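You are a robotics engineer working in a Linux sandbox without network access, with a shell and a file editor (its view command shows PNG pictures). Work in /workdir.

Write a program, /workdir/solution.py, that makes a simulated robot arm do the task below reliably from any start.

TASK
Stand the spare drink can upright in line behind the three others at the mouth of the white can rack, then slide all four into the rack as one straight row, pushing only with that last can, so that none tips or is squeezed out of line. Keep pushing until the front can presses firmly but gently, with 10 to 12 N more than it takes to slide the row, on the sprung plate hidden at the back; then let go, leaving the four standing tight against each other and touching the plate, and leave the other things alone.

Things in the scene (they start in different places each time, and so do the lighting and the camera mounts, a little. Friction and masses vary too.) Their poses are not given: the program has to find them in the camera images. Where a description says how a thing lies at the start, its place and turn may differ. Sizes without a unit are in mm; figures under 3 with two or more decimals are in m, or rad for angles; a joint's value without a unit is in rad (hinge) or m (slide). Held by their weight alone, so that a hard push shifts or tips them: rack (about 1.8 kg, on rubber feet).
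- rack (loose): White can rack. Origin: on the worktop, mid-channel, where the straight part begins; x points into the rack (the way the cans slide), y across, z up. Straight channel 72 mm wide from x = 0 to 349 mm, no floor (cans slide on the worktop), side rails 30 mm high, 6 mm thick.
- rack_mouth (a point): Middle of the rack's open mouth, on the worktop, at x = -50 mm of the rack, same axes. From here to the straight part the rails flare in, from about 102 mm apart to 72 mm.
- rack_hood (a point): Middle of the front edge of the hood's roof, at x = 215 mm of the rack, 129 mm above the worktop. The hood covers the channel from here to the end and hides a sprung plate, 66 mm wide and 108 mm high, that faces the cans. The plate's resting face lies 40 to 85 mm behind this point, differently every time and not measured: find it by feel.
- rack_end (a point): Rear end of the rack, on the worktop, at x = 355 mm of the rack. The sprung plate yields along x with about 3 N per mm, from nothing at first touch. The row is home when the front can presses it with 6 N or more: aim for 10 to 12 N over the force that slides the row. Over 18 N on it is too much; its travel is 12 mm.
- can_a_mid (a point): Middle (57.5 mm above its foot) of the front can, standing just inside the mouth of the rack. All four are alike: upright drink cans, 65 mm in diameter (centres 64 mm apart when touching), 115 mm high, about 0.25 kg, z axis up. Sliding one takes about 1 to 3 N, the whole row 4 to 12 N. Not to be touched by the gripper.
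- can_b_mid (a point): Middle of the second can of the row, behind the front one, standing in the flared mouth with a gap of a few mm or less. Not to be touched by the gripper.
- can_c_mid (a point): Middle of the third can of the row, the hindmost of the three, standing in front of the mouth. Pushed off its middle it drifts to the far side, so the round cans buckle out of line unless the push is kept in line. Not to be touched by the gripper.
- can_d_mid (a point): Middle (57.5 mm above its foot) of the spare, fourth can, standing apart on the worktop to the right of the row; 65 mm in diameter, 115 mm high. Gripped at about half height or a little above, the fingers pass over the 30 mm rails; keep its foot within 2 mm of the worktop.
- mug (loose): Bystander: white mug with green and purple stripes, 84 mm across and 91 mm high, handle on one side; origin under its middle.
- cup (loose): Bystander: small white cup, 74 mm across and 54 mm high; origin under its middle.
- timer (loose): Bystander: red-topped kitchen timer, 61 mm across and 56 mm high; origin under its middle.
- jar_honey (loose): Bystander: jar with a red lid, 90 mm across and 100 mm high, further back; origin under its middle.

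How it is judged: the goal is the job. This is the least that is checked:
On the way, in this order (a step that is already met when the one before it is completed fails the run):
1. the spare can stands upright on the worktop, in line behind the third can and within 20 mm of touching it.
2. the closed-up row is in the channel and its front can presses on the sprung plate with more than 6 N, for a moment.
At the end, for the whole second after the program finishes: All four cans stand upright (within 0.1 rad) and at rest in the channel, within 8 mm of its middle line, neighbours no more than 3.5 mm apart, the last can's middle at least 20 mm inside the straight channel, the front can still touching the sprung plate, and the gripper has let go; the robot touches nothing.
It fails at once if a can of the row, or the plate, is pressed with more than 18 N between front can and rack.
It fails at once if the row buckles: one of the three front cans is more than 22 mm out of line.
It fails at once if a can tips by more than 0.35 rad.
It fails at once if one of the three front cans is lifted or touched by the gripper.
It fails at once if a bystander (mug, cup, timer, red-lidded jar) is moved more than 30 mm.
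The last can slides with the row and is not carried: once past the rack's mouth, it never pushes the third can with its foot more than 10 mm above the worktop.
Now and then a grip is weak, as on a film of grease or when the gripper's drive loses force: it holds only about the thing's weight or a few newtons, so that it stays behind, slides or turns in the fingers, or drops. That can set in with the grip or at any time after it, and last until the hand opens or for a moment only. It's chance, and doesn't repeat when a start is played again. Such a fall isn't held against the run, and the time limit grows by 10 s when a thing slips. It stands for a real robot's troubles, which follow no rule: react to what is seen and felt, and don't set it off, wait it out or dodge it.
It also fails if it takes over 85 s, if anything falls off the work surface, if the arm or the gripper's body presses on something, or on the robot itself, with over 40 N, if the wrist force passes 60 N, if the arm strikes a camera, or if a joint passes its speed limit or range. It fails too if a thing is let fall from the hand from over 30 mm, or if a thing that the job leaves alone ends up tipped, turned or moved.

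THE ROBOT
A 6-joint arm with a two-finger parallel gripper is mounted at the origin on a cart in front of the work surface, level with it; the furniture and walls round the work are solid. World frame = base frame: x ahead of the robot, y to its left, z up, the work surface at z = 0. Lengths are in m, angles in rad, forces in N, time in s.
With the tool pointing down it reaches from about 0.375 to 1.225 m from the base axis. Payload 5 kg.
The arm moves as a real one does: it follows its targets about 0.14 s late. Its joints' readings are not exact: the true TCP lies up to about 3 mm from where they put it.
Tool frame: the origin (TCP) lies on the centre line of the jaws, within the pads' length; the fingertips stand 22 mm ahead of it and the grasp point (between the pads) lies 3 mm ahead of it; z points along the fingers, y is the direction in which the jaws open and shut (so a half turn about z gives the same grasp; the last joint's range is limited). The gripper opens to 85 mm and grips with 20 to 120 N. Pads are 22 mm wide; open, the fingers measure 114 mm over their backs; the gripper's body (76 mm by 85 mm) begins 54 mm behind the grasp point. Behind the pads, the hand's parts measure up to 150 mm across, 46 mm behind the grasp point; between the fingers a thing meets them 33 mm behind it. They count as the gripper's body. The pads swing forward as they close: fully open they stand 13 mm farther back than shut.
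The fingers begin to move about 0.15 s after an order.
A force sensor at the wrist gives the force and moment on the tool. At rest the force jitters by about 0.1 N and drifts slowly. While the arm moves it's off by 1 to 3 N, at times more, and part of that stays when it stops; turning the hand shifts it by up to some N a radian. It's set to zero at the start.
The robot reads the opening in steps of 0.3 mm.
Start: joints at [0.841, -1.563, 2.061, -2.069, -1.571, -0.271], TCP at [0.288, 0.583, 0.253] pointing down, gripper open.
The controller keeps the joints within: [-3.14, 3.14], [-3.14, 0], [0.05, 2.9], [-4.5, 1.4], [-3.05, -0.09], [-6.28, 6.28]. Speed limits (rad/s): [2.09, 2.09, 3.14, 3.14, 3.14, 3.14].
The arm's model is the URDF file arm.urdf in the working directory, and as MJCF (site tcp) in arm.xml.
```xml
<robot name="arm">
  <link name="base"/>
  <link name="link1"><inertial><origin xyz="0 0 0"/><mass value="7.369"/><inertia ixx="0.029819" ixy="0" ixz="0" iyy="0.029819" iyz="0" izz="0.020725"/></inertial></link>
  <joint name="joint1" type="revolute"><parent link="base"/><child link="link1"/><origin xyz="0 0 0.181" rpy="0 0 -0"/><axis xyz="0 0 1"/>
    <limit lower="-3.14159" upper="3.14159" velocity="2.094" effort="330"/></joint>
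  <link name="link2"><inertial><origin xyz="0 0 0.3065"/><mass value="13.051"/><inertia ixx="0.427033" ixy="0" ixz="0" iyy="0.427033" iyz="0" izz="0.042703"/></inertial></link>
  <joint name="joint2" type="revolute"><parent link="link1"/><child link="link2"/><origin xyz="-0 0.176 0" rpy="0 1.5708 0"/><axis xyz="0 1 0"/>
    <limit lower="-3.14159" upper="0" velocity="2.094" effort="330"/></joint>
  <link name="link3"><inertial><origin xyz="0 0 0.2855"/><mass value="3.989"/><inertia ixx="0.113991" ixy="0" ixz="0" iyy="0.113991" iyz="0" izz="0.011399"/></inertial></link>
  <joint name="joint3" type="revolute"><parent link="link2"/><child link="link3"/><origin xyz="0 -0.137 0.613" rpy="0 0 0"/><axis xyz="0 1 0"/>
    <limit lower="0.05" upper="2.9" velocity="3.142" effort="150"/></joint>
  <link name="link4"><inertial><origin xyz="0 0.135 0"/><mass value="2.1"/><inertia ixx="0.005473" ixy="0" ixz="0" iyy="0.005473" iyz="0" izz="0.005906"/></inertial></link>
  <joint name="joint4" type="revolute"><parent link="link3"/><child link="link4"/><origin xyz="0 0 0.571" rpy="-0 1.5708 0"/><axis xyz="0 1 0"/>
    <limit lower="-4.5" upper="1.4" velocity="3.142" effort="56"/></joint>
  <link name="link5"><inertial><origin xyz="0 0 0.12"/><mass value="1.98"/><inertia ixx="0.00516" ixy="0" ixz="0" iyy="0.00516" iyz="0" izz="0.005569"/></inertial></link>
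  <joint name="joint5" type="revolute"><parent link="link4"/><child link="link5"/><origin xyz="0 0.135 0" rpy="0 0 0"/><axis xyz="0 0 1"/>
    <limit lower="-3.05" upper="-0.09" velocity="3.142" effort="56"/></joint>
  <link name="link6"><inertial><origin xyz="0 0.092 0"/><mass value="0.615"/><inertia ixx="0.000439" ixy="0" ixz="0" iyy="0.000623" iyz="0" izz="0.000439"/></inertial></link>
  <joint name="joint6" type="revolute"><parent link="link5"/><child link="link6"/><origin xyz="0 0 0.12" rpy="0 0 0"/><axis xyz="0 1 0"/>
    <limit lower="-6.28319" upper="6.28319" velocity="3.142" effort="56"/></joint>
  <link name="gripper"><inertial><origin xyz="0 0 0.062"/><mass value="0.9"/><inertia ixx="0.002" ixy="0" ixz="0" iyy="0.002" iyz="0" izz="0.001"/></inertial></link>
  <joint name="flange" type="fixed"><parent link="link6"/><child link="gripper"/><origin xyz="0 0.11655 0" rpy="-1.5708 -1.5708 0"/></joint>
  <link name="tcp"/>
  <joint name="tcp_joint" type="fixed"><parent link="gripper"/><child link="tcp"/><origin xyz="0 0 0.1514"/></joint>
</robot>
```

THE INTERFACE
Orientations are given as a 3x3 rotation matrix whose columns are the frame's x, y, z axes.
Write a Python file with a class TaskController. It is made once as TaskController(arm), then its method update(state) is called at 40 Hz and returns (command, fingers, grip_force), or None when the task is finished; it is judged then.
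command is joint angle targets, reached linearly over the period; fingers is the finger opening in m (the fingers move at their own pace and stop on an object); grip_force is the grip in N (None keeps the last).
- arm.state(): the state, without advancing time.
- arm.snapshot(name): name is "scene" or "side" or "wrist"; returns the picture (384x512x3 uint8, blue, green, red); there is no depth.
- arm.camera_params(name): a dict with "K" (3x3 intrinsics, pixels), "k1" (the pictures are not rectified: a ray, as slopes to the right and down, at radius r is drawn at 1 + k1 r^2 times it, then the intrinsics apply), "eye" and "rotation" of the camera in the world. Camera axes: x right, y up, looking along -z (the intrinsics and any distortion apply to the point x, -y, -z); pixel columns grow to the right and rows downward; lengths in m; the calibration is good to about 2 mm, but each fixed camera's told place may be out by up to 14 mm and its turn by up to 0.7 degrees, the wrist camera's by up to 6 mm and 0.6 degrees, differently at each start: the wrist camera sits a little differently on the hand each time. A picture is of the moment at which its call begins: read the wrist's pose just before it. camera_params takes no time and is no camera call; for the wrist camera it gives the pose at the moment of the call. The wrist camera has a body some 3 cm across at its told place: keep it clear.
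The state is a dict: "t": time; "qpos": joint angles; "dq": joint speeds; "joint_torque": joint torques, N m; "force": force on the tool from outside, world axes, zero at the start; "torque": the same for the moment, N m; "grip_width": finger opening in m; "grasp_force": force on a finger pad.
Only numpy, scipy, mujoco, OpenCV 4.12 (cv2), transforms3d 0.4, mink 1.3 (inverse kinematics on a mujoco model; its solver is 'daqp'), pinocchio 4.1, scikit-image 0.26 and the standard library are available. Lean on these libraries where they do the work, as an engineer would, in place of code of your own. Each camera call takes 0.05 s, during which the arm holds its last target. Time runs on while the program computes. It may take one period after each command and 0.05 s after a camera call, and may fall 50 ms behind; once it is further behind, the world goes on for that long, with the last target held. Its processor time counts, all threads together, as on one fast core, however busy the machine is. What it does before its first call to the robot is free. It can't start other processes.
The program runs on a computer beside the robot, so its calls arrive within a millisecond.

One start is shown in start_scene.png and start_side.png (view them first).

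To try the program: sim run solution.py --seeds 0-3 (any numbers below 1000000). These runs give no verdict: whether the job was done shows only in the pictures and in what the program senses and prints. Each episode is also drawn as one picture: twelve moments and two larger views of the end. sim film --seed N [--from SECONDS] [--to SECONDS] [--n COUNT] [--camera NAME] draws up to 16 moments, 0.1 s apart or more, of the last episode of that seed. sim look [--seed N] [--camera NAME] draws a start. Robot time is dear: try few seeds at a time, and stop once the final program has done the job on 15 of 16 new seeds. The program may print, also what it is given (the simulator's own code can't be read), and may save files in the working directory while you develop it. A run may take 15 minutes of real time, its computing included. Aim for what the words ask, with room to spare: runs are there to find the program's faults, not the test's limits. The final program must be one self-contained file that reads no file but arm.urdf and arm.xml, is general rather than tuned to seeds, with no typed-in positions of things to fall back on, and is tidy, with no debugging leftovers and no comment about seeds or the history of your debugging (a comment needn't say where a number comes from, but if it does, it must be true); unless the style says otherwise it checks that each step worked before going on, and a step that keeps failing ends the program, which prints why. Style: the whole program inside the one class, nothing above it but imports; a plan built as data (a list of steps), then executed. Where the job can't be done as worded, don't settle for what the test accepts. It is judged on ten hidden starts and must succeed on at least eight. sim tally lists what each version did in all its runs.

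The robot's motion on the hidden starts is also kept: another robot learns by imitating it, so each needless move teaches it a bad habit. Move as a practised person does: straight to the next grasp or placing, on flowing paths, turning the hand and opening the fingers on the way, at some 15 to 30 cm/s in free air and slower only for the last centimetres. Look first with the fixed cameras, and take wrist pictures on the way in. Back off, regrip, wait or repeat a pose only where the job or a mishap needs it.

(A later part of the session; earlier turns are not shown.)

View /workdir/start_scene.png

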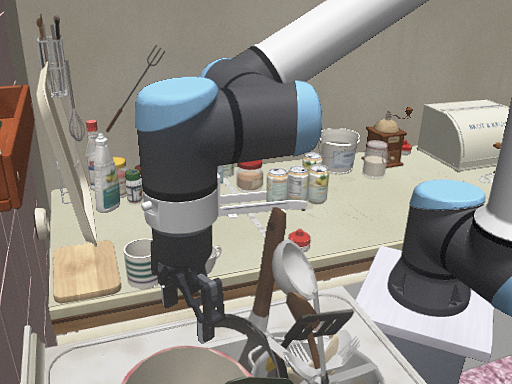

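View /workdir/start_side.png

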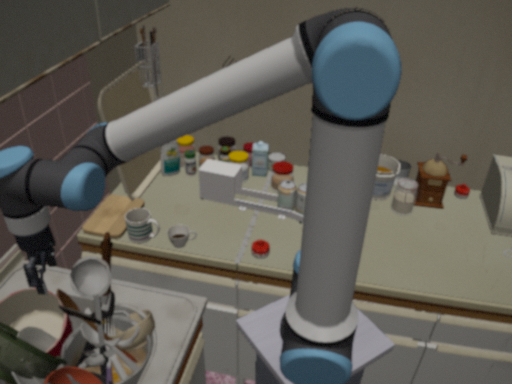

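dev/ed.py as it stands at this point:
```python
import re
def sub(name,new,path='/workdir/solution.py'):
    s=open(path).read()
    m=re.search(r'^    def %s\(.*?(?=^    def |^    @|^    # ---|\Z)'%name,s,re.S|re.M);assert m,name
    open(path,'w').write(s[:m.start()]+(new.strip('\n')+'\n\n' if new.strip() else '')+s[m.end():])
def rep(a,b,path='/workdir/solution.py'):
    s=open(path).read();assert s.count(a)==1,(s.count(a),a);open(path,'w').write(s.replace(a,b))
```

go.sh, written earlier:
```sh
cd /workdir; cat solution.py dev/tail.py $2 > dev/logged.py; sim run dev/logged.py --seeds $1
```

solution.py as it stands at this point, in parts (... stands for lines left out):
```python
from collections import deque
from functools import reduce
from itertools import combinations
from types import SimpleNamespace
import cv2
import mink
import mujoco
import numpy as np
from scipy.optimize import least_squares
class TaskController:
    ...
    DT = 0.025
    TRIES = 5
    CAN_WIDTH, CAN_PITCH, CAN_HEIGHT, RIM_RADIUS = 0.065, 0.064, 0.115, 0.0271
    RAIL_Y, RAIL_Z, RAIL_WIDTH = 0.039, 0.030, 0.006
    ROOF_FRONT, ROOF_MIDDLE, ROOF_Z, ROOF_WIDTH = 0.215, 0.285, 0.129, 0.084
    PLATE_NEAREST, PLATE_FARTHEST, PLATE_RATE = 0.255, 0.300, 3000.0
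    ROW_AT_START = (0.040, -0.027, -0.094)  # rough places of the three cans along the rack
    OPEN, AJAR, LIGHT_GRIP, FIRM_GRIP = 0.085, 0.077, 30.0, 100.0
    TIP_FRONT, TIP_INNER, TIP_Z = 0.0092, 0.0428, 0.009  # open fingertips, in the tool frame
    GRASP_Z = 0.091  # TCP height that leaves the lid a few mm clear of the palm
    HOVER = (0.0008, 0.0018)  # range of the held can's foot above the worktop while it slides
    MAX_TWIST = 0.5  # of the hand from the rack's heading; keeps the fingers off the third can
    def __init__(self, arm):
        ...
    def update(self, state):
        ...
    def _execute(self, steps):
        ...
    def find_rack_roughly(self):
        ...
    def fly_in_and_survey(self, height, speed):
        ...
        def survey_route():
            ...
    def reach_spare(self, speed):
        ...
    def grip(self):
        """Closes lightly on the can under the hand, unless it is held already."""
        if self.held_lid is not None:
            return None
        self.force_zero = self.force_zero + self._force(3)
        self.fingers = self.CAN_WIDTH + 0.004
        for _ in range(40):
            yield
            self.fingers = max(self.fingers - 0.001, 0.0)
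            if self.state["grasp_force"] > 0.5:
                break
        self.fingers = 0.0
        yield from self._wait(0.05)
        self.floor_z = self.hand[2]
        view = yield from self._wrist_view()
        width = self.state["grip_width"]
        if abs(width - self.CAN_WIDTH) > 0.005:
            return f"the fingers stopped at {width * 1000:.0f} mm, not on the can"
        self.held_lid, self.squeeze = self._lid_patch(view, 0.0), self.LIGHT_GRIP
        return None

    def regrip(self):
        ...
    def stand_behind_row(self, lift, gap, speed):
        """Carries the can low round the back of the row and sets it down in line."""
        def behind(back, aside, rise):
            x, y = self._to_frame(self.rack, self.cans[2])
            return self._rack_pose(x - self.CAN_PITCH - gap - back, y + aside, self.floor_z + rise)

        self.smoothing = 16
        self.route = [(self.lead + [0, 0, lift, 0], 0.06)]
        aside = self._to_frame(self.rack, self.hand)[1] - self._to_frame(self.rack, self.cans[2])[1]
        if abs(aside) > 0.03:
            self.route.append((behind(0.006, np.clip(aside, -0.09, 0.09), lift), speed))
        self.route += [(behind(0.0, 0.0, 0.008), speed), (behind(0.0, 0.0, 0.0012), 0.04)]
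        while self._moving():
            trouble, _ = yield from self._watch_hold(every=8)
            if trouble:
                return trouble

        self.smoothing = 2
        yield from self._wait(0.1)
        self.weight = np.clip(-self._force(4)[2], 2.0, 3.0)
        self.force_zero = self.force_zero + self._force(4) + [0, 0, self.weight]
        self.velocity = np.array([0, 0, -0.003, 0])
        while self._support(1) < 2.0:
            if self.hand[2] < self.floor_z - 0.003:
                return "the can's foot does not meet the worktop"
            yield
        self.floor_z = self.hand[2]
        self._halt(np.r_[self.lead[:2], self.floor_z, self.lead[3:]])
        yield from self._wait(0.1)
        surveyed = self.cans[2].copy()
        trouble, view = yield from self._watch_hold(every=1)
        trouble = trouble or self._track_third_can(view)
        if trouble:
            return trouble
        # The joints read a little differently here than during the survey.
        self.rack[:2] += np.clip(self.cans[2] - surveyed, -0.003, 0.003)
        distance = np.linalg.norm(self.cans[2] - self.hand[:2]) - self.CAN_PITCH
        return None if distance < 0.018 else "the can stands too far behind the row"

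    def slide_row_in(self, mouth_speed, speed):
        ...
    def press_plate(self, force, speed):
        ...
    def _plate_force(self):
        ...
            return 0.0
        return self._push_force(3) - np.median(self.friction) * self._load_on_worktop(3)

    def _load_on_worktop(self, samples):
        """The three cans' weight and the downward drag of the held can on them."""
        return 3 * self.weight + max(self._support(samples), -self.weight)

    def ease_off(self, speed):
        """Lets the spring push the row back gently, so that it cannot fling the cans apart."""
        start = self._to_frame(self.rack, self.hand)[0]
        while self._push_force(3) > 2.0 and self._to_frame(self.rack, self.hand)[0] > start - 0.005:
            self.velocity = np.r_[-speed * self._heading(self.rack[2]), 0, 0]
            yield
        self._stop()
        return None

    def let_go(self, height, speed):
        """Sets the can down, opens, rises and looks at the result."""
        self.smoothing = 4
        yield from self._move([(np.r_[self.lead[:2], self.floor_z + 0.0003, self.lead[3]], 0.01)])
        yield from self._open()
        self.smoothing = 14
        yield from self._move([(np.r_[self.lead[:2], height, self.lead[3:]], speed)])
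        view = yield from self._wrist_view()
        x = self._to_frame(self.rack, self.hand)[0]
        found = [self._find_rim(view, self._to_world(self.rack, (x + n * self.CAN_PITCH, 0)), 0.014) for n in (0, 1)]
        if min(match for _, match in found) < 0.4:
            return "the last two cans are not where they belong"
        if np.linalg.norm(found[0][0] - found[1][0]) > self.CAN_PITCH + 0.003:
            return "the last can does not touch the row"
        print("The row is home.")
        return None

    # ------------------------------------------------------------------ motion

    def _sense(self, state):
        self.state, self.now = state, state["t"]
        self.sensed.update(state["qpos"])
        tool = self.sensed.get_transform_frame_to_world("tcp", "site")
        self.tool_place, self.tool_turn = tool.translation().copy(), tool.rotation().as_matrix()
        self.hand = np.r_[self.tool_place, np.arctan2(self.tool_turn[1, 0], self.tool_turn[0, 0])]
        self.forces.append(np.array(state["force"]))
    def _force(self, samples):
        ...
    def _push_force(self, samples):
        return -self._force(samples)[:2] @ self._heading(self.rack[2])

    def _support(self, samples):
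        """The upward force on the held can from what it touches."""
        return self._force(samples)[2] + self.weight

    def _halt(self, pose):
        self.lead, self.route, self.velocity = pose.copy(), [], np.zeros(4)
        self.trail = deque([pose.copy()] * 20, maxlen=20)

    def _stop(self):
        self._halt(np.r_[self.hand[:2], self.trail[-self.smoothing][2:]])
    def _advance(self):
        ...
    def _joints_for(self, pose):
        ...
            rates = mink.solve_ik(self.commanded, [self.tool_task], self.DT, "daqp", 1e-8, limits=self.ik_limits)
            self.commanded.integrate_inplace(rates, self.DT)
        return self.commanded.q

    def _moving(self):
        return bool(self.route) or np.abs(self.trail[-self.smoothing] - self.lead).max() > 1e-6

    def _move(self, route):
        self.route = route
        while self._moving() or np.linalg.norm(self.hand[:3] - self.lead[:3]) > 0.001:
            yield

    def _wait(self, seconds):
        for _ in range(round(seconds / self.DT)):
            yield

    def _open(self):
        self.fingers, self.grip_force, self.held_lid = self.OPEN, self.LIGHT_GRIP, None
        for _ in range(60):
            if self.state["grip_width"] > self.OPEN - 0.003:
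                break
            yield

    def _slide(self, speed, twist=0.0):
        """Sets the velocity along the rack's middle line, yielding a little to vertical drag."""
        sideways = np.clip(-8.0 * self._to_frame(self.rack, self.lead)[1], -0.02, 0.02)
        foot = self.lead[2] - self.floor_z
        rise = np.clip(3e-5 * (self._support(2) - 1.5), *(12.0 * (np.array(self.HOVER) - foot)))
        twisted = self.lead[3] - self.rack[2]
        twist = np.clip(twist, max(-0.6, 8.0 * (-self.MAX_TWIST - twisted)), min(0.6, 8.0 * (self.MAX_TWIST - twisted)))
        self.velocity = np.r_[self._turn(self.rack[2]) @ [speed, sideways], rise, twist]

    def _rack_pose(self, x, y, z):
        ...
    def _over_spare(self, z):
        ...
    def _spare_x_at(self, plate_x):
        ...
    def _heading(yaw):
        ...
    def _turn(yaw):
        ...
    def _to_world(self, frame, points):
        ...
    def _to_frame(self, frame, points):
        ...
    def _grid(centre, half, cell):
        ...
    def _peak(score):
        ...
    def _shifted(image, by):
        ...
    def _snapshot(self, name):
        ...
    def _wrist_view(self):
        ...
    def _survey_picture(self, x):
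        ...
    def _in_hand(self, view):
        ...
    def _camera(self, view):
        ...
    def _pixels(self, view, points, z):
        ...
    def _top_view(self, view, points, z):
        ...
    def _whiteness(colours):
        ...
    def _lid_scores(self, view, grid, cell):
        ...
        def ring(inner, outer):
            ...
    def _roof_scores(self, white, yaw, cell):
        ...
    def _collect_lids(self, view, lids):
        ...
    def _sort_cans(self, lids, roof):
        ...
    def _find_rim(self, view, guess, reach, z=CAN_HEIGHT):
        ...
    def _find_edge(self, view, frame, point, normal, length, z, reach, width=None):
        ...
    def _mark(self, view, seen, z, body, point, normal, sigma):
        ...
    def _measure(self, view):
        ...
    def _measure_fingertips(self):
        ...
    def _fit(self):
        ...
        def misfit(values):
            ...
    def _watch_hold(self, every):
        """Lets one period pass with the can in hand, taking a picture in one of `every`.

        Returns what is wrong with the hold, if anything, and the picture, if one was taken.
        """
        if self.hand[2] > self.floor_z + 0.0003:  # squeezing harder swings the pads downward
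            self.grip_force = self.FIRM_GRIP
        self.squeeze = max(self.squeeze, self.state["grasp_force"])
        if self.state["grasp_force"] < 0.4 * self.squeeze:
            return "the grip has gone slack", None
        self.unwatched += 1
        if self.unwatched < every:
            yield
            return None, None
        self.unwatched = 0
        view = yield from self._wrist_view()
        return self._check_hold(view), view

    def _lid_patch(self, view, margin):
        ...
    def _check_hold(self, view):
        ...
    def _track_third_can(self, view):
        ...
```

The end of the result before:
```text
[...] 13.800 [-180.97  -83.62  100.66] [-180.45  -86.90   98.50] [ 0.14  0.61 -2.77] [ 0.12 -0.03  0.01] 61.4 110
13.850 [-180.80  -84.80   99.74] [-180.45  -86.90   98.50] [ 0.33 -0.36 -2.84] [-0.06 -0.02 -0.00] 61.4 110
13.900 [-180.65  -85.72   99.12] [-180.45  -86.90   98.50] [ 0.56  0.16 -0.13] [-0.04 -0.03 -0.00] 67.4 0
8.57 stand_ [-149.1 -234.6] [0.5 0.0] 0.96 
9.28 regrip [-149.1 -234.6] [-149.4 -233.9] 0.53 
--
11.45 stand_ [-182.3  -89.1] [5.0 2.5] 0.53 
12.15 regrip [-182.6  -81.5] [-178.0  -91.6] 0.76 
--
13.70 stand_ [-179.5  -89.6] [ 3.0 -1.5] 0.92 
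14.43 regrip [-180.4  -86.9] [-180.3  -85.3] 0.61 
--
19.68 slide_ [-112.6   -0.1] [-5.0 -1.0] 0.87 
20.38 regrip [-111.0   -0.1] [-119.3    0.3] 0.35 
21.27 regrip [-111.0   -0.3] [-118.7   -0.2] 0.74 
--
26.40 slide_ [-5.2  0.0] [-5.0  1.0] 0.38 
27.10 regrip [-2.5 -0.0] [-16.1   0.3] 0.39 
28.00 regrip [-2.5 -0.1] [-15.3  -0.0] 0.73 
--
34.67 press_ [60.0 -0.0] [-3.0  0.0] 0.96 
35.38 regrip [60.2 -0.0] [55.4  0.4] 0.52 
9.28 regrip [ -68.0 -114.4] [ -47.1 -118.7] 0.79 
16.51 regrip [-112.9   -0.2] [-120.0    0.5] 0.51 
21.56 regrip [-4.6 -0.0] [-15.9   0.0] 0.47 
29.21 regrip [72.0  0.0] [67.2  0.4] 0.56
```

```bash
cd /workdir; cat > dev/e9.py <<'E'
from ed import *
rep('''        self.floor_z = self.hand[2]
        view = yield''','''        self.floor_z = self.hand[2] + 0.0004  # the firm grip will swing the pads down by this much
        view = yield''')
rep("self.floor_z + 0.0003:  # squeezing harder swings the pads downward","self.floor_z:  # only off the worktop, so as not to press the can onto it")
rep('''        self.velocity = np.array([0, 0, -0.003, 0])
        while self._support(1) < 2.0:
            if self.hand[2] < self.floor_z - 0.003:
                return "the can's foot does not meet the worktop"
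            yield
        self.floor_z = self.hand[2]
        self._halt(np.r_[self.lead[:2], self.floor_z, self.lead[3:]])
''','''        if not (yield from self._set_down()):
            return "the can's foot does not meet the worktop"
''')
rep('''        self.smoothing = 2
        yield from self._wait(0.1)''','''        yield from self._wait(0.1)''')
rep('''        self.smoothing = 4
        yield from self._move([(np.r_[self.lead[:2], self.floor_z + 0.0003, self.lead[3]], 0.01)])
''','''        yield from self._set_down()
''')
rep('''    def _slide(''','''    def _set_down(self):
        """Lowers the held can until the worktop carries it; tells whether it did."""
        self.smoothing = 2
        self.velocity = np.array([0, 0, -0.003, 0])
        while self._support(1) < 2.5 and self.hand[2] > self.floor_z - 0.003:
            yield
        self.floor_z = self.hand[2]
        self._halt(np.r_[self.lead[:2], self.floor_z, self.lead[3]])
        return self._support(1) >= 2.5

    def _slide(''')
rep("behind(0.0, 0.0, 0.0012)","behind(0.0, 0.0, 0.001)")
E
cd dev; python e9.py; cd ..; cat solution.py; awk 'length>120' solution.py | wc -l
```

```text
from collections import deque
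from functools import reduce
from itertools import combinations
from types import SimpleNamespace

import cv2
import mink
import mujoco
import numpy as np
from scipy.optimize import least_squares


class TaskController:
    """Stands the spare can behind the row and pushes the row home with it.

    The hand points down throughout, so a hand pose is (x, y, z, yaw). Frames on the
    worktop are (x, y, yaw). Every step of the plan is a generator that yields once per
    control period and returns None when it worked, or else the reason why it did not.
    """

    DT = 0.025
    TRIES = 5

    CAN_WIDTH, CAN_PITCH, CAN_HEIGHT, RIM_RADIUS = 0.065, 0.064, 0.115, 0.0271
    RAIL_Y, RAIL_Z, RAIL_WIDTH = 0.039, 0.030, 0.006
    ROOF_FRONT, ROOF_MIDDLE, ROOF_Z, ROOF_WIDTH = 0.215, 0.285, 0.129, 0.084
    PLATE_NEAREST, PLATE_FARTHEST, PLATE_RATE = 0.255, 0.300, 3000.0
    ROW_AT_START = (0.040, -0.027, -0.094)  # rough places of the three cans along the rack

    OPEN, AJAR, LIGHT_GRIP, FIRM_GRIP = 0.085, 0.077, 30.0, 100.0
    TIP_FRONT, TIP_INNER, TIP_Z = 0.0092, 0.0428, 0.009  # open fingertips, in the tool frame
    GRASP_Z = 0.091  # TCP height that leaves the lid a few mm clear of the palm
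    HOVER = (0.0008, 0.0018)  # range of the held can's foot above the worktop while it slides
    MAX_TWIST = 0.5  # of the hand from the rack's heading; keeps the fingers off the third can

    def __init__(self, arm):
        self.arm = arm
        cv2.setNumThreads(1)
        model = mujoco.MjModel.from_xml_path("arm.xml")
        self.sensed, self.commanded = mink.Configuration(model), mink.Configuration(model)
        self.tool_task = mink.FrameTask("tcp", "site", position_cost=1.0, orientation_cost=1.0)
        self.ik_limits = [mink.ConfigurationLimit(model)]

        regrip = dict(do=self.regrip)
        press = dict(do=self.press_plate, args=dict(force=10.5, speed=0.012), mend=[regrip])
        ease_off = dict(do=self.ease_off, args=dict(speed=0.005))
        self.plan = [
            dict(do=self.find_rack_roughly),
            dict(do=self.fly_in_and_survey, args=dict(height=0.32, speed=0.28)),
            dict(do=self.reach_spare, args=dict(speed=0.20)),
            dict(do=self.grip, mend=[regrip]),
            dict(do=self.stand_behind_row, args=dict(lift=0.012, gap=0.009, speed=0.16), mend=[regrip]),
            dict(do=self.slide_row_in, args=dict(mouth_speed=0.03, speed=0.05), mend=[regrip]),
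            press,
            ease_off,
            dict(do=self.let_go, args=dict(height=0.18, speed=0.15), mend=[regrip, press, ease_off]),
        ]

        self.mount = np.zeros(6)  # correction to the wrist camera's place and turn, tool frame
        self.rack = None
        self.cans = None  # world xy of the front, second, third and spare can
        self.views = []
        self.fingertips = None
        self.fingers, self.grip_force = self.OPEN, self.LIGHT_GRIP
        self.held_lid = None  # how the held can's lid looks from the hand
        self.squeeze = 0.0  # the most that the pads have pressed in this grip
        self.unwatched = 0  # periods since the hold was last looked at
        self.weight = 0.0
        self.friction = deque(maxlen=30)  # push per load on the worktop, while the row slid freely
        self.floor_z = self.GRASP_Z  # TCP height at which the held can's foot is on the worktop
        self.force_zero = np.zeros(3)
        self.forces = deque(maxlen=40)
        self.script = None

    # ------------------------------------------------------------------ execution

    def update(self, state):
        self._sense(state)
        if self.script is None:
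            self.commanded.update(state["qpos"])
            self.smoothing, self.head_start, self.clock = 18, 0, state["t"]
            self._halt(self.hand)
            self.script = self._execute(self.plan)
        if next(self.script, "finished") == "finished":
            return None
        return self._joints_for(self._advance()), self.fingers, self.grip_force

    def _execute(self, steps):
        """Runs the steps in turn, mending and retrying one that fails; tells whether all worked."""
        for step in steps:
            name = step["do"].__name__
            for attempt in range(1, self.TRIES + 1):
                trouble = yield from step["do"](**step.get("args", {}))
                if trouble is None:
                    break
                print(f"{self.now:.1f} s, {name}: {trouble}")
                self._stop()
                if attempt == self.TRIES or "mend" not in step or not (yield from self._execute(step["mend"])):
                    print(f"Giving up on {name}.")
                    return False
        return True

    # ------------------------------------------------------------------ steps

    def find_rack_roughly(self):
        """Matches the row's lids (scene camera) and the hood's roof (side camera) together."""
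        cell = 0.005
        grid = self._grid((0.55, 0.0), (0.40, 0.55), cell)
        lids = cv2.dilate(self._lid_scores(self._snapshot("scene"), grid, cell), np.ones((3, 3)))
        white = self._whiteness(self._top_view(self._snapshot("side"), grid, self.ROOF_Z))
        best = 0.0
        for rough_yaw in np.arange(-1.5, 1.6, 0.25):
            # At their slant the two cameras can disagree by several centimetres.
            roofs = cv2.dilate(self._roof_scores(white, rough_yaw, cell), np.ones((33, 33)))
            for yaw in rough_yaw + np.array([-0.083, 0.0, 0.083]):
                along = self._heading(yaw) / cell
                row = np.cbrt(np.prod([self._shifted(lids, x * along) for x in self.ROW_AT_START], axis=0))
                score = row * self._shifted(roofs, self.ROOF_MIDDLE * along)
                if score.max() > best:
                    best, self.rack = score.max(), np.r_[grid[self._peak(score)], yaw]
        yield
        return None if best > 0.05 else "the fixed cameras show no rack with a row of cans"

    def fly_in_and_survey(self, height, speed):
        """Passes along the rack until the wrist camera has seen the hood and all four cans."""
        def survey_route():
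            return [(self._rack_pose(0.08, -0.02, height), 0.8 * speed),
                    (self._rack_pose(-0.08, -0.16, height - 0.02), 0.6 * speed)]

        over_hood = self._rack_pose(0.29, 0.04, height)
        clear_of_dishes = 0.75 * self.hand + 0.25 * over_hood
        clear_of_dishes[:3] += [*(0.05 * self.hand[:2] / np.linalg.norm(self.hand[:2])), 0.04]
        self.route = [(clear_of_dishes, speed), (over_hood, speed)] + survey_route()

        cell, roofs = 0.003, 0
        grid = self._grid(self._to_world(self.rack, (self.ROOF_MIDDLE, 0)), 0.20, cell)
        for x in (0.33, 0.25):
            view = yield from self._survey_picture(x)
            white = self._whiteness(self._top_view(view, grid, self.ROOF_Z))
            roofs = roofs + self._roof_scores(white, self.rack[2], cell)
        if roofs.max() < 0.25:
            return "the wrist camera does not see the hood"
        roof = grid[self._peak(roofs)]
        self.rack[:2] = roof - self.ROOF_MIDDLE * self._heading(self.rack[2])
        self.route = survey_route()

        lids = []
        for x in (0.18, 0.13, 0.08, 0.04, 0.0, -0.04, -0.08):
            view = yield from self._survey_picture(x)
            yield from self._collect_lids(view, lids)
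            if self._sort_cans(lids, roof):
                return None
        return "the wrist camera does not see a row of three cans and a spare"

    def reach_spare(self, speed):
        """Comes down round the spare can, working out exactly where things are on the way."""
        self.route = [(self._over_spare(0.22), speed), (self._over_spare(0.15), 0.6 * speed)]
        for view in self.views:
            yield from self._measure(view)
        self.fingertips = self._measure_fingertips()
        while len(self.route) > 1:
            yield
        self.views.append((yield from self._wrist_view()))
        yield from self._measure(self.views[-1])
        trouble = self._fit()
        if trouble:
            return trouble
        self.fingers = self.AJAR
        yield from self._move([(self._over_spare(0.15), 0.6 * speed), (self._over_spare(self.GRASP_Z), 0.09)])
        return None

    def grip(self):
        """Closes lightly on the can under the hand, unless it is held already."""
        if self.held_lid is not None:
            return None
        self.force_zero = self.force_zero + self._force(3)
        self.fingers = self.CAN_WIDTH + 0.004
        for _ in range(40):
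            yield
            self.fingers = max(self.fingers - 0.001, 0.0)
            if self.state["grasp_force"] > 0.5:
                break
        self.fingers = 0.0
        yield from self._wait(0.05)
        self.floor_z = self.hand[2] + 0.0004  # the firm grip will swing the pads down by this much
        view = yield from self._wrist_view()
        width = self.state["grip_width"]
        if abs(width - self.CAN_WIDTH) > 0.005:
            return f"the fingers stopped at {width * 1000:.0f} mm, not on the can"
        self.held_lid, self.squeeze = self._lid_patch(view, 0.0), self.LIGHT_GRIP
        return None

    def regrip(self):
        """Lets the can stand, centres the open hand on it and closes again."""
        yield from self.ease_off(speed=0.01)
        yield from self._open()
        yield from self._wait(0.3)
        self.smoothing = 10
        for height in (self.lead[2], self.GRASP_Z + 0.06):
            yield from self._move([(np.r_[self.lead[:2], height, self.lead[3]], 0.12)])
            centre, match = self._find_rim((yield from self._wrist_view()), self.hand[:2], 0.030)
            if match > 0.4:
                break
        else:
            return "the spare can no longer stands under the hand"
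        self.cans[3] = centre
        yield from self._move([(self._over_spare(height), 0.08), (self._over_spare(self.GRASP_Z), 0.08)])
        return (yield from self.grip())

    def stand_behind_row(self, lift, gap, speed):
        """Carries the can low round the back of the row and sets it down in line."""
        def behind(back, aside, rise):
            x, y = self._to_frame(self.rack, self.cans[2])
            return self._rack_pose(x - self.CAN_PITCH - gap - back, y + aside, self.floor_z + rise)

        self.smoothing = 16
        self.route = [(self.lead + [0, 0, lift, 0], 0.06)]
        aside = self._to_frame(self.rack, self.hand)[1] - self._to_frame(self.rack, self.cans[2])[1]
        if abs(aside) > 0.03:
            self.route.append((behind(0.006, np.clip(aside, -0.09, 0.09), lift), speed))
        self.route += [(behind(0.0, 0.0, 0.008), speed), (behind(0.0, 0.0, 0.001), 0.04)]
        while self._moving():
            trouble, _ = yield from self._watch_hold(every=8)
            if trouble:
                return trouble

        yield from self._wait(0.1)
        self.weight = np.clip(-self._force(4)[2], 2.0, 3.0)
        self.force_zero = self.force_zero + self._force(4) + [0, 0, self.weight]
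        if not (yield from self._set_down()):
            return "the can's foot does not meet the worktop"
        yield from self._wait(0.1)
        surveyed = self.cans[2].copy()
        trouble, view = yield from self._watch_hold(every=1)
        trouble = trouble or self._track_third_can(view)
        if trouble:
            return trouble
        # The joints read a little differently here than during the survey.
        self.rack[:2] += np.clip(self.cans[2] - surveyed, -0.003, 0.003)
        distance = np.linalg.norm(self.cans[2] - self.hand[:2]) - self.CAN_PITCH
        return None if distance < 0.018 else "the can stands too far behind the row"

    def slide_row_in(self, mouth_speed, speed):
        """Pushes the row along the rack's middle line to just short of the nearest plate.

        The cans roll on each other like gears, so until the third can is between the rails,
        turning the held one brings it back whenever it strays from the line.
        """
        self.smoothing = 6
        end = self._spare_x_at(self.PLATE_NEAREST) - 0.016
        while (x := self._to_frame(self.rack, self.lead)[0]) < end:
            if self._push_force(4) > 20.0:
                return "the row is jammed"
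            third_x, third_y = self._to_frame(self.rack, self.cans[2])
            touching = third_x - x < self.CAN_PITCH + 0.002
            stray = third_y if touching and third_x < 0.0 else 0.0
            if abs(stray) > 0.005 and np.sign(stray) * (self.rack[2] - self.hand[3]) > 0.95 * self.MAX_TWIST:
                return "the third can is out of line and the hand can turn no further"
            pace = np.interp(x, [-0.06, -0.04, end - 0.012, end], [mouth_speed, speed, speed, 0.012])
            self._slide(pace, twist=-70.0 * stray)
            trouble, view = yield from self._watch_hold(every=6)
            if view and not trouble:
                trouble = self._track_third_can(view)
            if trouble:
                return trouble
        return None

    def press_plate(self, force, speed):
        """Feels for the plate, then presses it by `force` more than it takes to slide the row."""
        self.smoothing = 6
        full_travel = force / self.PLATE_RATE + 0.0008
        touch = self._to_frame(self.rack, self.hand)[0]
        wary_until = touch + 0.003 if self.friction else -np.inf  # on a retry the plate may be loaded already
        felt = deque()
        while (pressing := self._plate_force()) < force:
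            x = self._to_frame(self.rack, self.hand)[0]
            felt.append((x, self._push_force(1) / self._load_on_worktop(1)))
            if pressing < 2.0:
                touch = x - max(pressing, 0.0) / self.PLATE_RATE
            if pressing > 6.5 and x - touch > full_travel:
                print("The force has stopped growing: more would only slide the rack.")
                break
            if x > self._spare_x_at(self.PLATE_FARTHEST) + 0.010:
                return "no plate was felt"
            self._slide(np.interp(pressing, [1.0, 4.0], [0.003 if x < wary_until else speed, 0.0015]))
            trouble, view = yield from self._watch_hold(every=12)
            if trouble:
                return trouble
            while view and felt[0][0] < x - full_travel:
                self.friction.append(felt.popleft()[1])
        self._stop()
        travel = self._to_frame(self.rack, self.hand)[0] - touch
        print(f"Pressed the plate with {pressing:.1f} N, {travel * 1000:.1f} mm past the first touch.")
        return None

    def _plate_force(self):
        """The push beyond what slides the row; zero until that is known."""
        if len(self.friction) < 8:
            return 0.0
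        return self._push_force(3) - np.median(self.friction) * self._load_on_worktop(3)

    def _load_on_worktop(self, samples):
        """The three cans' weight and the downward drag of the held can on them."""
        return 3 * self.weight + max(self._support(samples), -self.weight)
< truncated lines 305-442 >
...lf._turn(frame[2]).T + frame[:2]

    def _to_frame(self, frame, points):
        return (np.asarray(points)[..., :2] - frame[:2]) @ self._turn(frame[2])

    @staticmethod
    def _grid(centre, half, cell):
        columns, rows = np.round(np.broadcast_to(half, 2) / cell).astype(int)
        grid = np.empty((2 * rows + 1, 2 * columns + 1, 2), np.float32)
        grid[..., 0] = centre[0] + cell * np.arange(-columns, columns + 1)
        grid[..., 1] = centre[1] + cell * np.arange(-rows, rows + 1)[:, None]
        return grid

    @staticmethod
    def _peak(score):
        return np.unravel_index(score.argmax(), score.shape)

    @staticmethod
    def _shifted(image, by):
        return cv2.warpAffine(image, np.float32([[1, 0, -by[0]], [0, 1, -by[1]]]), image.shape[::-1])

    # ------------------------------------------------------------------ cameras

    def _snapshot(self, name):
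        """A picture with its camera's told pose, relative to what carries the camera."""
        self._sense(self.arm.state())
        told = self.arm.camera_params(name)
        on_hand = name == "wrist"
        place, turn = (self.tool_place, self.tool_turn) if on_hand else (np.zeros(3), np.eye(3))
        image = self.arm.snapshot(name)
        self._sense(self.arm.state())
        return SimpleNamespace(
            image=image, level=np.percentile(image[::8, ::8, 1], 90), K=told["K"], k1=told["k1"],
            on_hand=on_hand, place=place, turn=turn, marks=[],
            eye=turn.T @ (told["eye"] - place), axes=turn.T @ told["rotation"] * [1, -1, -1])

    def _wrist_view(self):
        """The target runs one period ahead first, to even out the hold during the picture."""
        self.head_start = 1
        yield
        self.head_start = 0
        return self._snapshot("wrist")

    def _survey_picture(self, x):
        """Takes and keeps a wrist picture once the hand is over the rack and has passed x."""
        while np.any(self._to_frame(self.rack, self.hand) > (x, 0.12)) and self._moving():
            yield
        self.views.append((yield from self._wrist_view()))
        return self.views[-1]

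    def _in_hand(self, view):
        """The same picture, as seen from an upright frame at the TCP."""
        return SimpleNamespace(**{**vars(view), "place": np.zeros(3), "turn": np.diag([1.0, -1, -1]), "marks": []})

    def _camera(self, view):
        mount = self.mount if view.on_hand else np.zeros(6)
        return (view.place + view.turn @ (view.eye + mount[:3]),
                view.turn @ cv2.Rodrigues(mount[3:])[0] @ view.axes)

    def _pixels(self, view, points, z):
        eye, axes = self._camera(view)
        to_camera = np.c_[axes[:2].T, axes.T @ (np.array([0, 0, z]) - eye)]
        x, y, depth = cv2.split(cv2.transform(np.float32(points), to_camera))
        depth = np.maximum(depth, 1e-3)
        x, y = np.clip(x / depth, -1, 1), np.clip(y / depth, -1, 1)
        bend = 1 + float(view.k1) * (x * x + y * y)
        K = np.float32(view.K)
        return K[0, 0] * x * bend + K[0, 2], K[1, 1] * y * bend + K[1, 2]

    def _top_view(self, view, points, z):
        """The picture's colours at points of the level plane z; about 1 where it is bright."""
        return np.float32(cv2.remap(view.image, *self._pixels(view, points, z), cv2.INTER_LINEAR)) / np.float32(view.level)

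    # ------------------------------------------------------------------ finding things

    @staticmethod
    def _whiteness(colours):
        b, g, r = cv2.split(colours)
        return np.maximum(3 * np.minimum(np.minimum(b, g), r) - 2 * np.maximum(np.maximum(b, g), r), 0)

    def _lid_scores(self, view, grid, cell):
        """High on a white disc with a dark drinking hole and an orange band round it."""
        colours = self._top_view(view, grid, self.CAN_HEIGHT)
        radius = np.linalg.norm(self._grid((0, 0), 0.042, cell), axis=2)

        def ring(inner, outer):
            inside = np.float32((radius >= inner) & (radius < outer))
            return inside / inside.sum()

        b, g, r = cv2.split(colours)
        orange = np.clip(np.minimum(r - g, g - b) / (r + 0.1), 0, 0.15)
        dark = cv2.morphologyEx(g, cv2.MORPH_BLACKHAT, np.ones((int(0.011 / cell) * 2 + 1,) * 2))
        disc = cv2.filter2D(self._whiteness(colours), -1, ring(0, 0.023) - ring(0.029, 0.038))
        band = cv2.filter2D(orange, -1, ring(0.027, 0.042) - ring(0, 0.020))
        hole = cv2.filter2D(dark, -1, ring(0, 0.020))
        return np.maximum(disc, 0) * np.clip(band / 0.015, 0, 1) * np.clip(hole / 0.06, 0, 1)

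    def _roof_scores(self, white, yaw, cell):
        """High at the middle of a white rectangle of the roof's size."""
        local = np.abs(self._to_frame(np.array([0, 0, yaw]), self._grid((0, 0), 0.10, cell)))
        outside = (local - [self.ROOF_MIDDLE - self.ROOF_FRONT, self.ROOF_WIDTH / 2]).max(axis=2)
        roof, border = np.float32(outside < 0), np.float32((outside > 0) & (outside < 0.015))
        return np.maximum(cv2.filter2D(white, -1, roof / roof.sum() - border / border.sum()), 0)

    def _collect_lids(self, view, lids):
        """Adds the lids that this picture shows for the first time."""
        cell = 0.004
        grid = self._grid(self._to_world(self.rack, (0.0, -0.12)), 0.30, cell)
        score = self._lid_scores(view, grid, cell)
        peaks = (score > 0.2) & (score == cv2.dilate(score, np.ones((15, 15))))
        for guess in grid[peaks]:
            if all(np.linalg.norm(guess - lid) > 0.04 for lid in lids):
                yield
                centre, match = self._find_rim(view, guess, 0.008)
                if match > 0.5:
                    lids.append(centre)

    def _sort_cans(self, lids, roof):
        """Looks for three lids in line with the hood and a fourth to their right."""
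        lids = np.array(sorted(lids, key=lambda lid: np.linalg.norm(lid - roof)))
        for row in map(list, combinations(range(len(lids)), 3)):
            yaw = np.arctan2(*(roof - lids[row].mean(axis=0))[::-1])
            rack = np.r_[roof - self.ROOF_MIDDLE * self._heading(yaw), yaw]
            x, y = self._to_frame(rack, lids).T
            in_line = np.abs(y[row]).max() < 0.015 and np.abs(x[row] - self.ROW_AT_START).max() < 0.04
            if in_line and y.min() < -0.06:
                self.rack, self.cans = rack, lids[row + [np.where(y < -0.06, y, -1).argmax()]]
                return True
        return False

    def _find_rim(self, view, guess, reach, z=CAN_HEIGHT):
        """Centre of the lid's thin bright rim near `guess`, and how well it matches (0 to 1)."""
        cell = 0.0005
        blue = self._top_view(view, self._grid(guess, 0.030 + reach, cell), z)[..., 0]
        ridge = np.clip((cv2.GaussianBlur(blue, (0, 0), 0.8) - cv2.GaussianBlur(blue, (0, 0), 3)) / 0.05, -1, 1)
        radius = np.linalg.norm(self._grid((0, 0), 0.030, cell), axis=2)
        rim = np.float32(np.exp(-0.5 * ((radius - self.RIM_RADIUS) / cell) ** 2))
        score = cv2.matchTemplate(ridge, rim / rim.sum(), cv2.TM_CCORR)
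        places = self._grid(guess, reach, cell)
        peak = self._peak(score)
        weights = np.maximum(score - 0.8 * score[peak], 0) * (np.linalg.norm(places - places[peak], axis=2) < 3 * cell)
        return np.average(places.reshape(-1, 2), axis=0, weights=weights.ravel() + 1e-9), score[peak]

    def _find_edge(self, view, frame, point, normal, length, z, reach, width=None):
        """A straight edge that darkens along `normal`, or a bright strip if `width` is given.

        Returns its world place near `point` of the frame, or None if it is not clearly seen.
        """
        cell = 0.0005
        strip = self._grid((0, 0), (reach + 0.006, length / 2), cell)[::3]
        points = self._to_world(frame, point + strip @ [normal, (-normal[1], normal[0])])
        colours = self._top_view(view, points, z)
        if colours.max(axis=2).min() == 0:
            return None
        profile = np.median(colours[..., 0], axis=0)
        fall = -np.convolve(profile, [1, 2, 1, 0, -1, -2, -1], "same") / 4
        if width:
            half = round(width / 2 / cell)
            fall = 2 * np.sqrt(np.maximum(np.roll(fall, -half), 0) * np.maximum(-np.roll(fall, half), 0))
        offsets = strip[0, :, 0]
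        fall[np.abs(offsets) > reach] = 0
        if fall.max() < 0.10:
            return None
        weights = np.maximum(fall - 0.6 * fall.max(), 0) * (np.abs(offsets - offsets[fall.argmax()]) < 0.002)
        return self._to_world(frame, point + np.average(offsets, weights=weights) * np.array(normal))

    def _mark(self, view, seen, z, body, point, normal, sigma):
        """Notes that the ray through `seen` meets the line (point, normal) of a body."""
        eye, axes = self._camera(view)
        ray = view.axes @ axes.T @ (np.r_[seen, z] - eye)
        view.marks.append((view.place, view.turn, view.eye, ray, z, body, point, normal, sigma))

    def _measure(self, view):
        """Marks the lids, the rails and the roof's front edge in one wrist picture."""
        eye = self._camera(view)[0]
        for body, can in enumerate(self.cans):
            centre, match = self._find_rim(view, can, 0.008)
            if match > 0.5:
                for normal in ((1, 0), (0, 1)):
                    self._mark(view, centre, self.CAN_HEIGHT, body, (0, 0), normal, 0.0003)
        yield

        lines = [((x, y), (0, 1), 0.03, self.RAIL_Z, self.RAIL_WIDTH)
                 for x in (0.025, 0.075, 0.125, 0.175) for y in (-self.RAIL_Y, self.RAIL_Y)]
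        lines.append(((self.ROOF_FRONT, 0), (-1, 0), 0.04, self.ROOF_Z, None))
        for point, normal, length, z, width in lines:
            spot = self._to_world(self.rack, point)
            sight = spot + np.outer(np.linspace(0, max(self.CAN_HEIGHT - z, 0) / (eye[2] - z), 5), eye[:2] - spot)
            if width and np.linalg.norm(sight[:, None] - self.cans, axis=2).min() < 0.037:
                continue
            seen = self._find_edge(view, self.rack, np.array(point), normal, length, z, 0.010, width)
            if seen is not None:
                self._mark(view, seen, z, 4, point, normal, 0.0006)
        yield

    def _measure_fingertips(self):
        """Marks the open fingertips, which tie the wrist camera to the hand."""
        view = self._in_hand(self.views[0])
        brightest = reduce(cv2.max, (cv2.extractChannel(v.image, 1) for v in self.views))
        view.image = cv2.merge([brightest] * 3)  # dark only where the fingers are
        frame, z = np.zeros(3), -self.TIP_Z
        for side in (-1, 1):
            inner = np.array([0.0, side * self.TIP_INNER])
            seen = inner
            for length in (0.012, 0.008):
                seen = self._find_edge(view, frame, seen, (0, side), length, z, 0.010)
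                if seen is None:
                    break
                front = self._find_edge(view, frame, np.array([self.TIP_FRONT, seen[1] + side * 0.003]),
                                        (-1, 0), 0.003, z, 0.010)
                if front is None:
                    break
                seen = np.array([front[0] - self.TIP_FRONT, seen[1]])
            else:
                self._mark(view, seen, z, 5, inner, (0, 1), 0.0003)
                self._mark(view, front, z, 5, (self.TIP_FRONT, 0), (1, 0), 0.0005)
        return view

    def _fit(self):
        """Fits the camera mount, the cans and the rack to all marks together."""
        marks = [mark for view in self.views + [self.fingertips] for mark in view.marks]
        place, turn, eye, ray, z, body, point, normal, sigma = (np.array(column) for column in zip(*marks))
        start = np.r_[self.mount, self.cans.ravel(), self.rack]
        expected = np.r_[np.zeros(6), start[6:]]
        spread = np.r_[[0.004] * 3, [0.007] * 3, [0.02] * 10, 0.1]

        def misfit(values):
            origin = place + np.einsum("nij,nj->ni", turn, eye + values[:3])
            sight = np.einsum("nij,nj->ni", turn, ray @ cv2.Rodrigues(values[3:6])[0].T)
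            hit = origin[:, :2] + sight[:, :2] * ((z - origin[:, 2]) / sight[:, 2])[:, None]
            local = hit - np.r_[values[6:16], 0, 0].reshape(6, 2)[body]
            local[body == 4] = local[body == 4] @ self._turn(values[16])
            return np.r_[((local - point) * normal).sum(axis=1) / sigma, (values - expected) / spread]

        fit = least_squares(misfit, start, loss="soft_l1", x_scale=spread, ftol=1e-3, max_nfev=20)
        self.mount, self.cans, self.rack = fit.x[:6], fit.x[6:14].reshape(4, 2), fit.x[14:]
        agreeing = np.bincount(body[np.abs(fit.fun[:len(body)]) < 3], minlength=6)
        for count, needed, what in zip(agreeing[3:], (2, 8, 2), ("spare can", "rack", "fingertips")):
            if count < needed:
                return f"the wrist pictures do not agree on the {what}"
        return None

    # ------------------------------------------------------------------ watching the push

    def _watch_hold(self, every):
        """Lets one period pass with the can in hand, taking a picture in one of `every`.

        Returns what is wrong with the hold, if anything, and the picture, if one was taken.
        """
        if self.hand[2] > self.floor_z:  # only off the worktop, so as not to press the can onto it
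            self.grip_force = self.FIRM_GRIP
        self.squeeze = max(self.squeeze, self.state["grasp_force"])
        if self.state["grasp_force"] < 0.4 * self.squeeze:
            return "the grip has gone slack", None
        self.unwatched += 1
        if self.unwatched < every:
            yield
            return None, None
        self.unwatched = 0
        view = yield from self._wrist_view()
        return self._check_hold(view), view

    def _lid_patch(self, view, margin):
        """The part of the held can's lid and shoulder that the fingers leave in view."""
        grid = self._grid((0.012, 0.0), 0.020 + margin, 0.0005)
        return self._top_view(self._in_hand(view), grid, self.CAN_HEIGHT - self.GRASP_Z)

    def _check_hold(self, view):
        """Compares the lid, seen from the hand, with how it looked when it was gripped."""
        score = cv2.matchTemplate(self._lid_patch(view, 0.005), self.held_lid, cv2.TM_CCOEFF_NORMED)
        shift = self._grid((0, 0), 0.005, 0.0005)[self._peak(score)]
        if score.max() < 0.7 or np.any(np.abs(shift) > [0.0018, 0.003]):
            return "the can has slipped in the fingers"
        return None

    def _track_third_can(self, view):
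        """Updates the place of the can just ahead of the held one."""
        x = self._to_frame(self.rack, view.place)[0] + self.CAN_PITCH
        known = self._to_frame(self.rack, self.cans[2])
        centre, match = self._find_rim(view, self._to_world(self.rack, (max(x, known[0]), known[1])), 0.012)
        if match < 0.3:
            return "the third can is not in front of the spare"
        self.cans[2] = centre
        return None

1
```

```bash
cd /workdir; cat > dev/e10.py <<'E'
from ed import *
s=open('/workdir/solution.py').read()
a=s.index('    def _plate_force');b=s.index('    def ease_off');blk=s[a:b]
s=s[:a]+s[b:];s=s.replace('    def _halt(',blk+'    # ------------------------------------------------------------------ motion\n\n    def _halt(')
s=s.replace('------ motion\n\n    def _sense','------ sensing\n\n    def _sense')
open('/workdir/solution.py','w').write(s)
rep('guess, reach, z=CAN_HEIGHT)','guess, reach)')
rep('0.030 + reach, cell), z)','0.030 + reach, cell), self.CAN_HEIGHT)')
rep('''        return np.float32(cv2.remap(view.image, *self._pixels(view, points, z), cv2.INTER_LINEAR)) / np.float32(view.level)''','''        colours = cv2.remap(view.image, *self._pixels(view, points, z), cv2.INTER_LINEAR)
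        return np.float32(colours) / np.float32(view.level)''')
sub('_move','''
    def _move(self, route):
        """Follows the route to its end; returns what went wrong, if anything."""
        self.route = route
        while self._moving():
            if np.linalg.norm(self._force(3)) > 20.0:
                return "the hand has met something"
            yield
        for _ in range(40):
            if np.linalg.norm(self.hand[:3] - self.lead[:3]) < 0.001:
                return None
            yield
        return "the hand does not get to its place"
''')
rep('''        yield from self._move([(self._over_spare(0.15), 0.6 * speed), (self._over_spare(self.GRASP_Z), 0.09)])
        return None''','''        return (yield from self._move([(self._over_spare(0.15), 0.6 * speed), (self._over_spare(self.GRASP_Z), 0.09)]))''')
rep('''        yield from self._move([(self._over_spare(height), 0.08), (self._over_spare(self.GRASP_Z), 0.08)])
        return (yield from self.grip())''','''        trouble = yield from self._move([(self._over_spare(height), 0.08), (self._over_spare(self.GRASP_Z), 0.08)])
        return trouble or (yield from self.grip())''')
rep('''        self.script = None
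''','''        self.script = None
        self.smoothing = 18  # periods over which the hand's path is rounded
        self.head_start = 0
        self.clock = 0.0  # the time up to which the lead point has been moved
''')
rep('''            self.smoothing, self.head_start, self.clock = 18, 0, state["t"]
''','''            self.clock = state["t"]
''')
rep('''        """Fits the camera mount, the cans and the rack to all marks together."""
''','''        """Fits the camera mount, the cans and the rack to all marks together."""
''')
rep('''        """Notes that the ray through `seen` meets the line (point, normal) of a body."""
''','''        """Notes that the ray through `seen` meets the line (point, normal) of a body.

        Bodies 0 to 3 are the cans; then come RACK and HAND.
        """
''')
rep('seen, z, 4, point','seen, z, self.RACK, point');rep('seen, z, 5, inner','seen, z, self.HAND, inner');rep('front, z, 5, (','front, z, self.HAND, (')
rep('local[body == 4] = local[body == 4]','local[body == self.RACK] = local[body == self.RACK]')
rep('    TRIES = 5\n','    TRIES = 5\n    RACK, HAND = 4, 5\n')
E
cd dev; python e10.py; cd ..; awk 'length>120' solution.py; bash dev/go.sh 100-107 | grep -v -e drawn -e peaks; python dev/sm.py 8
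```

```text
seed 100: ran (32.06 s, 0.23 s of it while the program computed)
  printed:
    Pressed the plate with 10.6 N, 3.7 mm past the first touch.
    24.2 s, let_go: the last can does not touch the row
    Pressed the plate with 10.7 N, 2.7 mm past the first touch.
    The row is home.
    key 1983 [(0.0, 'find_rack_roughly'), (0.3, 'fly_in_and_survey'), (5.6, 'reach_spare'), (7.8, 'grip'), (8.2, 'stand_behind_row'), (11.3, 'slide_row_in'), (16.9, 'press_plate'), (22.2, 'ease_off'), (22.6, 'let_go'), (24.2, 'regrip'), (26.7, 'press_plate'), (28.8, 'ease_off'), (29.0, 'let_go')]
seed 101: ran (24.1 s, 0.33 s of it while the program computed)
  printed:
    Pressed the plate with 10.6 N, 3.3 mm past the first touch.
    The row is home.
    key 2597 [(0.0, 'find_rack_roughly'), (0.3, 'fly_in_and_survey'), (4.2, 'reach_spare'), (6.8, 'grip'), (7.2, 'stand_behind_row'), (9.6, 'slide_row_in'), (15.4, 'press_plate'), (20.3, 'ease_off'), (20.8, 'let_go')]
seed 102: ran (6.87 s, 0.12 s of it while the program computed)
  printed:
    5.6 s, fly_in_and_survey: the wrist camera does not see a row of three cans and a spare
    Giving up on fly_in_and_survey.
    key 3888 [(0.0, 'find_rack_roughly'), (0.2, 'fly_in_and_survey')]
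seed 103: ran (22.76 s, 0.31 s of it while the program computed)
  printed:
    Pressed the plate with 10.6 N, 3.7 mm past the first touch.
    The row is home.
    key 4746 [(0.0, 'find_rack_roughly'), (0.3, 'fly_in_and_survey'), (4.1, 'reach_spare'), (6.7, 'grip'), (7.1, 'stand_behind_row'), (9.4, 'slide_row_in'), (15.2, 'press_plate'), (19.0, 'ease_off'), (19.5, 'let_go')]
seed 104: ran (24.56 s, 0.31 s of it while the program computed)
  printed:
    The force has stopped growing: more would only slide the rack.
    Pressed the plate with 9.7 N, 4.3 mm past the first touch.
    The row is home.
    key 3346 [(0.0, 'find_rack_roughly'), (0.3, 'fly_in_and_survey'), (5.6, 'reach_spare'), (8.1, 'grip'), (8.5, 'stand_behind_row'), (11.5, 'slide_row_in'), (17.2, 'press_plate'), (20.9, 'ease_off'), (21.3, 'let_go')]
seed 105: ran (21.96 s, 0.18 s of it while the program computed)
  printed:
    Pressed the plate with 10.6 N, 3.3 mm past the first touch.
    The row is home.
    key 3143 [(0.0, 'find_rack_roughly'), (0.2, 'fly_in_and_survey'), (4.3, 'reach_spare'), (6.5, 'grip'), (7.0, 'stand_behind_row'), (9.8, 'slide_row_in'), (15.5, 'press_plate'), (18.3, 'ease_off'), (18.8, 'let_go')]
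seed 106: ran (23.18 s, 0.21 s of it while the program computed)
  printed:
    Pressed the plate with 10.6 N, 3.5 mm past the first touch.
    The row is home.
    key 1497 [(0.0, 'find_rack_roughly'), (0.3, 'fly_in_and_survey'), (4.3, 'reach_spare'), (6.9, 'grip'), (7.3, 'stand_behind_row'), (10.3, 'slide_row_in'), (16.0, 'press_plate'), (19.5, 'ease_off'), (20.0, 'let_go')]
seed 107: ran (6.46 s, 0.18 s of it while the program computed)
  printed:
    5.2 s, fly_in_and_survey: the wrist camera does not see a row of three cans and a spare
    Giving up on fly_in_and_survey.
    key 2698 [(0.0, 'find_rack_roughly'), (0.3, 'fly_in_and_survey')]
8 run
/workdir/data/r_3888.pkl early
r_4746.pkl rack [ 396.9 -181.2   51.9] cans [  28.4   -1.5  -39.0   -0.3 -106.8    2.3 -162.8 -115.8]
  c_y [ 2.1  2.0  1.8  2.6  2.3  1.7  0.8  0.1 -0.3 -0.3 -0.3 -0.2 -0.1 -0.0 -0.0 -0.0 -0.0 -0.0 -0.0 -0.0 -0.0 -0.0 -0.1 -0.1 -0.1 -0.2 -0.2 -0.2 -0.2]
  yaw [  0   0  -1  -2  -4  -6  -8  -9 -10 -10 -10 -10 -10  -9  -9  -9  -9  -9  -9  -9  -9  -9  -9  -9  -9  -9  -9  -9  -9]
  slide Fmed 4.0 max 5.0 at -21 Fy 4.5; hold min 0.98 shift [0.5 0.0] press Fmax 16.5 hover 0.8 final [ 50.1   0.3   0.8 115.0  -0.2   0.8]
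  rails at end [-0.2  7.0 -0.3  6.0 -0.2 -0.4]
r_2597.pkl rack [ 490.3 -187.2   46.9] cans [  27.8    1.7  -37.9   -1.4 -106.1   -2.3 -128.9  -93.8]
  c_y [-2.4 -2.4 -2.3  0.4  1.3  1.8  1.6  1.2  0.8  0.6  0.2 -0.3 -0.4 -0.3 -0.1  0.1  0.2  0.3  0.3  0.2  0.1  0.1  0.0 -0.0 -0.0 -0.0 -0.0 -0.0 -0.0]
  yaw [ 0  0  1  3  5  5  4  3  1  0  0 -1 -1 -1 -1  0  0  0 -1 -1 -1 -1 -1 -1 -1 -1 -1 -1 -1]
  slide Fmed 5.9 max 7.5 at -17 Fy 5.2; hold min 0.99 shift [0.5 0.0] press Fmax 19.6 hover 0.8 final [ 66.9   0.3   0.8 131.6  -0.2   0.8]
  rails at end [-0.2  nan -0.4  nan -0.3 -0.3]
r_3346.pkl rack [ 496.6 -213.4   38.3] cans [  29.2   -0.3  -37.2    0.1 -103.9    0.1 -188.6 -222.3]
  c_y [ 2.1  2.1  2.1  3.1  3.2  3.8  2.8  1.7  0.9  0.3  0.1  0.2  0.1  0.1  0.0  0.0  0.0 -0.0 -0.0 -0.0 -0.0 -0.0 -0.0 -0.0 -0.2 -0.2 -0.2 -0.2]
  yaw [  0   0  -1  -3  -5  -7  -9 -12 -15 -16 -17 -17 -17 -18 -18 -18 -18 -18 -18 -18 -18 -18 -18 -18 -18 -18 -18 -18]
  slide Fmed 4.9 max 6.5 at -26 Fy 5.1; hold min 0.98 shift [0.5 0.0] press Fmax 18.0 hover 0.7 final [ 44.4   0.9   0.8 109.9  -1.0   0.8]
  rails at end [-1.4  nan -1.4  nan -1.4  nan]
/workdir/data/r_2698.pkl early
r_1983.pkl rack [ 426.1 -271.7   45.1] cans [  34.0   -0.5  -32.6   -1.1 -100.9   -1.3   -1.7 -148.6]
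  c_y [ 0.7  0.7  0.7  0.6  1.3  1.2  1.0  0.7  0.5  0.4  0.4  0.5  0.6  0.4  0.3  0.1  0.0 -0.1 -0.1 -0.1 -0.1 -0.1 -0.2 -0.3 -0.4 -0.3 -0.3 -0.3]
  yaw [ 0  0 -1 -1 -2 -2 -3 -4 -5 -6 -6 -6 -7 -7 -7 -8 -8 -8 -8 -8 -8 -8 -8 -8 -8 -8 -8 -8]
  slide Fmed 8.2 max 10.3 at -148 Fy 4.4; hold min 0.81 shift [1.5 0.5] press Fmax 18.0 hover 1.5 final [ 56.1   1.7   0.7 128.7  -0.0   0.8  65.6   0.4   0.7 130.3  -0.3   0.7]
  rails at end [-0.3  nan -0.3  nan -0.2 -0.3]
r_3143.pkl rack [ 361.8 -245.7   46.9] cans [  29.1    0.9  -39.2    0.2 -105.1   -3.2  -67.3 -117.8]
  c_y [-2.9 -2.8 -2.7 -0.5  3.1  4.1  3.4  2.2  0.9  0.1 -0.2 -0.3 -0.3 -0.2 -0.2 -0.1 -0.1 -0.1 -0.1 -0.1 -0.1 -0.1 -0.1 -0.1 -0.1 -0.2 -0.2 -0.2]
  yaw [ 0  0  2  4  6  6  4  1 -1 -3 -4 -4 -4 -4 -4 -4 -4 -3 -3 -3 -3 -3 -3 -3 -3 -3 -3 -3]
  slide Fmed 3.7 max 4.4 at -28 Fy 3.0; hold min 0.99 shift [0.5 0.0] press Fmax 15.3 hover 1.0 final [ 40.6   0.2   0.8 105.6  -0.3   0.7]
  rails at end [-0.9  nan -1.1  0.2 -0.4  nan]
r_1497.pkl rack [ 508.3 -175.8   44.4] cans [  29.8   -1.9  -38.5   -2.8 -104.3   -2.5 -101.9 -193.7]
  c_y [-2.1 -2.2 -2.1  0.0  0.8  1.2  1.2  0.9  0.7  0.6  0.6  0.8  0.7  0.4  0.2  0.0 -0.1 -0.1 -0.2 -0.1 -0.1 -0.1 -0.1 -0.2 -0.2 -0.3 -0.4 -0.4]
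  yaw [ 0  0  1  3  4  5  4  3  2  1  1  0  0 -1 -1 -2 -2 -2 -2 -2 -2 -2 -2 -2 -2 -2 -2 -2]
  slide Fmed 7.3 max 9.0 at -53 Fy 3.7; hold min 0.98 shift [0.5 0.0] press Fmax 22.3 hover 0.9 final [ 46.8   0.5   0.8 111.8  -0.5   0.8]
  rails at end [-0.8 -2.0  1.0  0.9 -0.4 -0.5]
```

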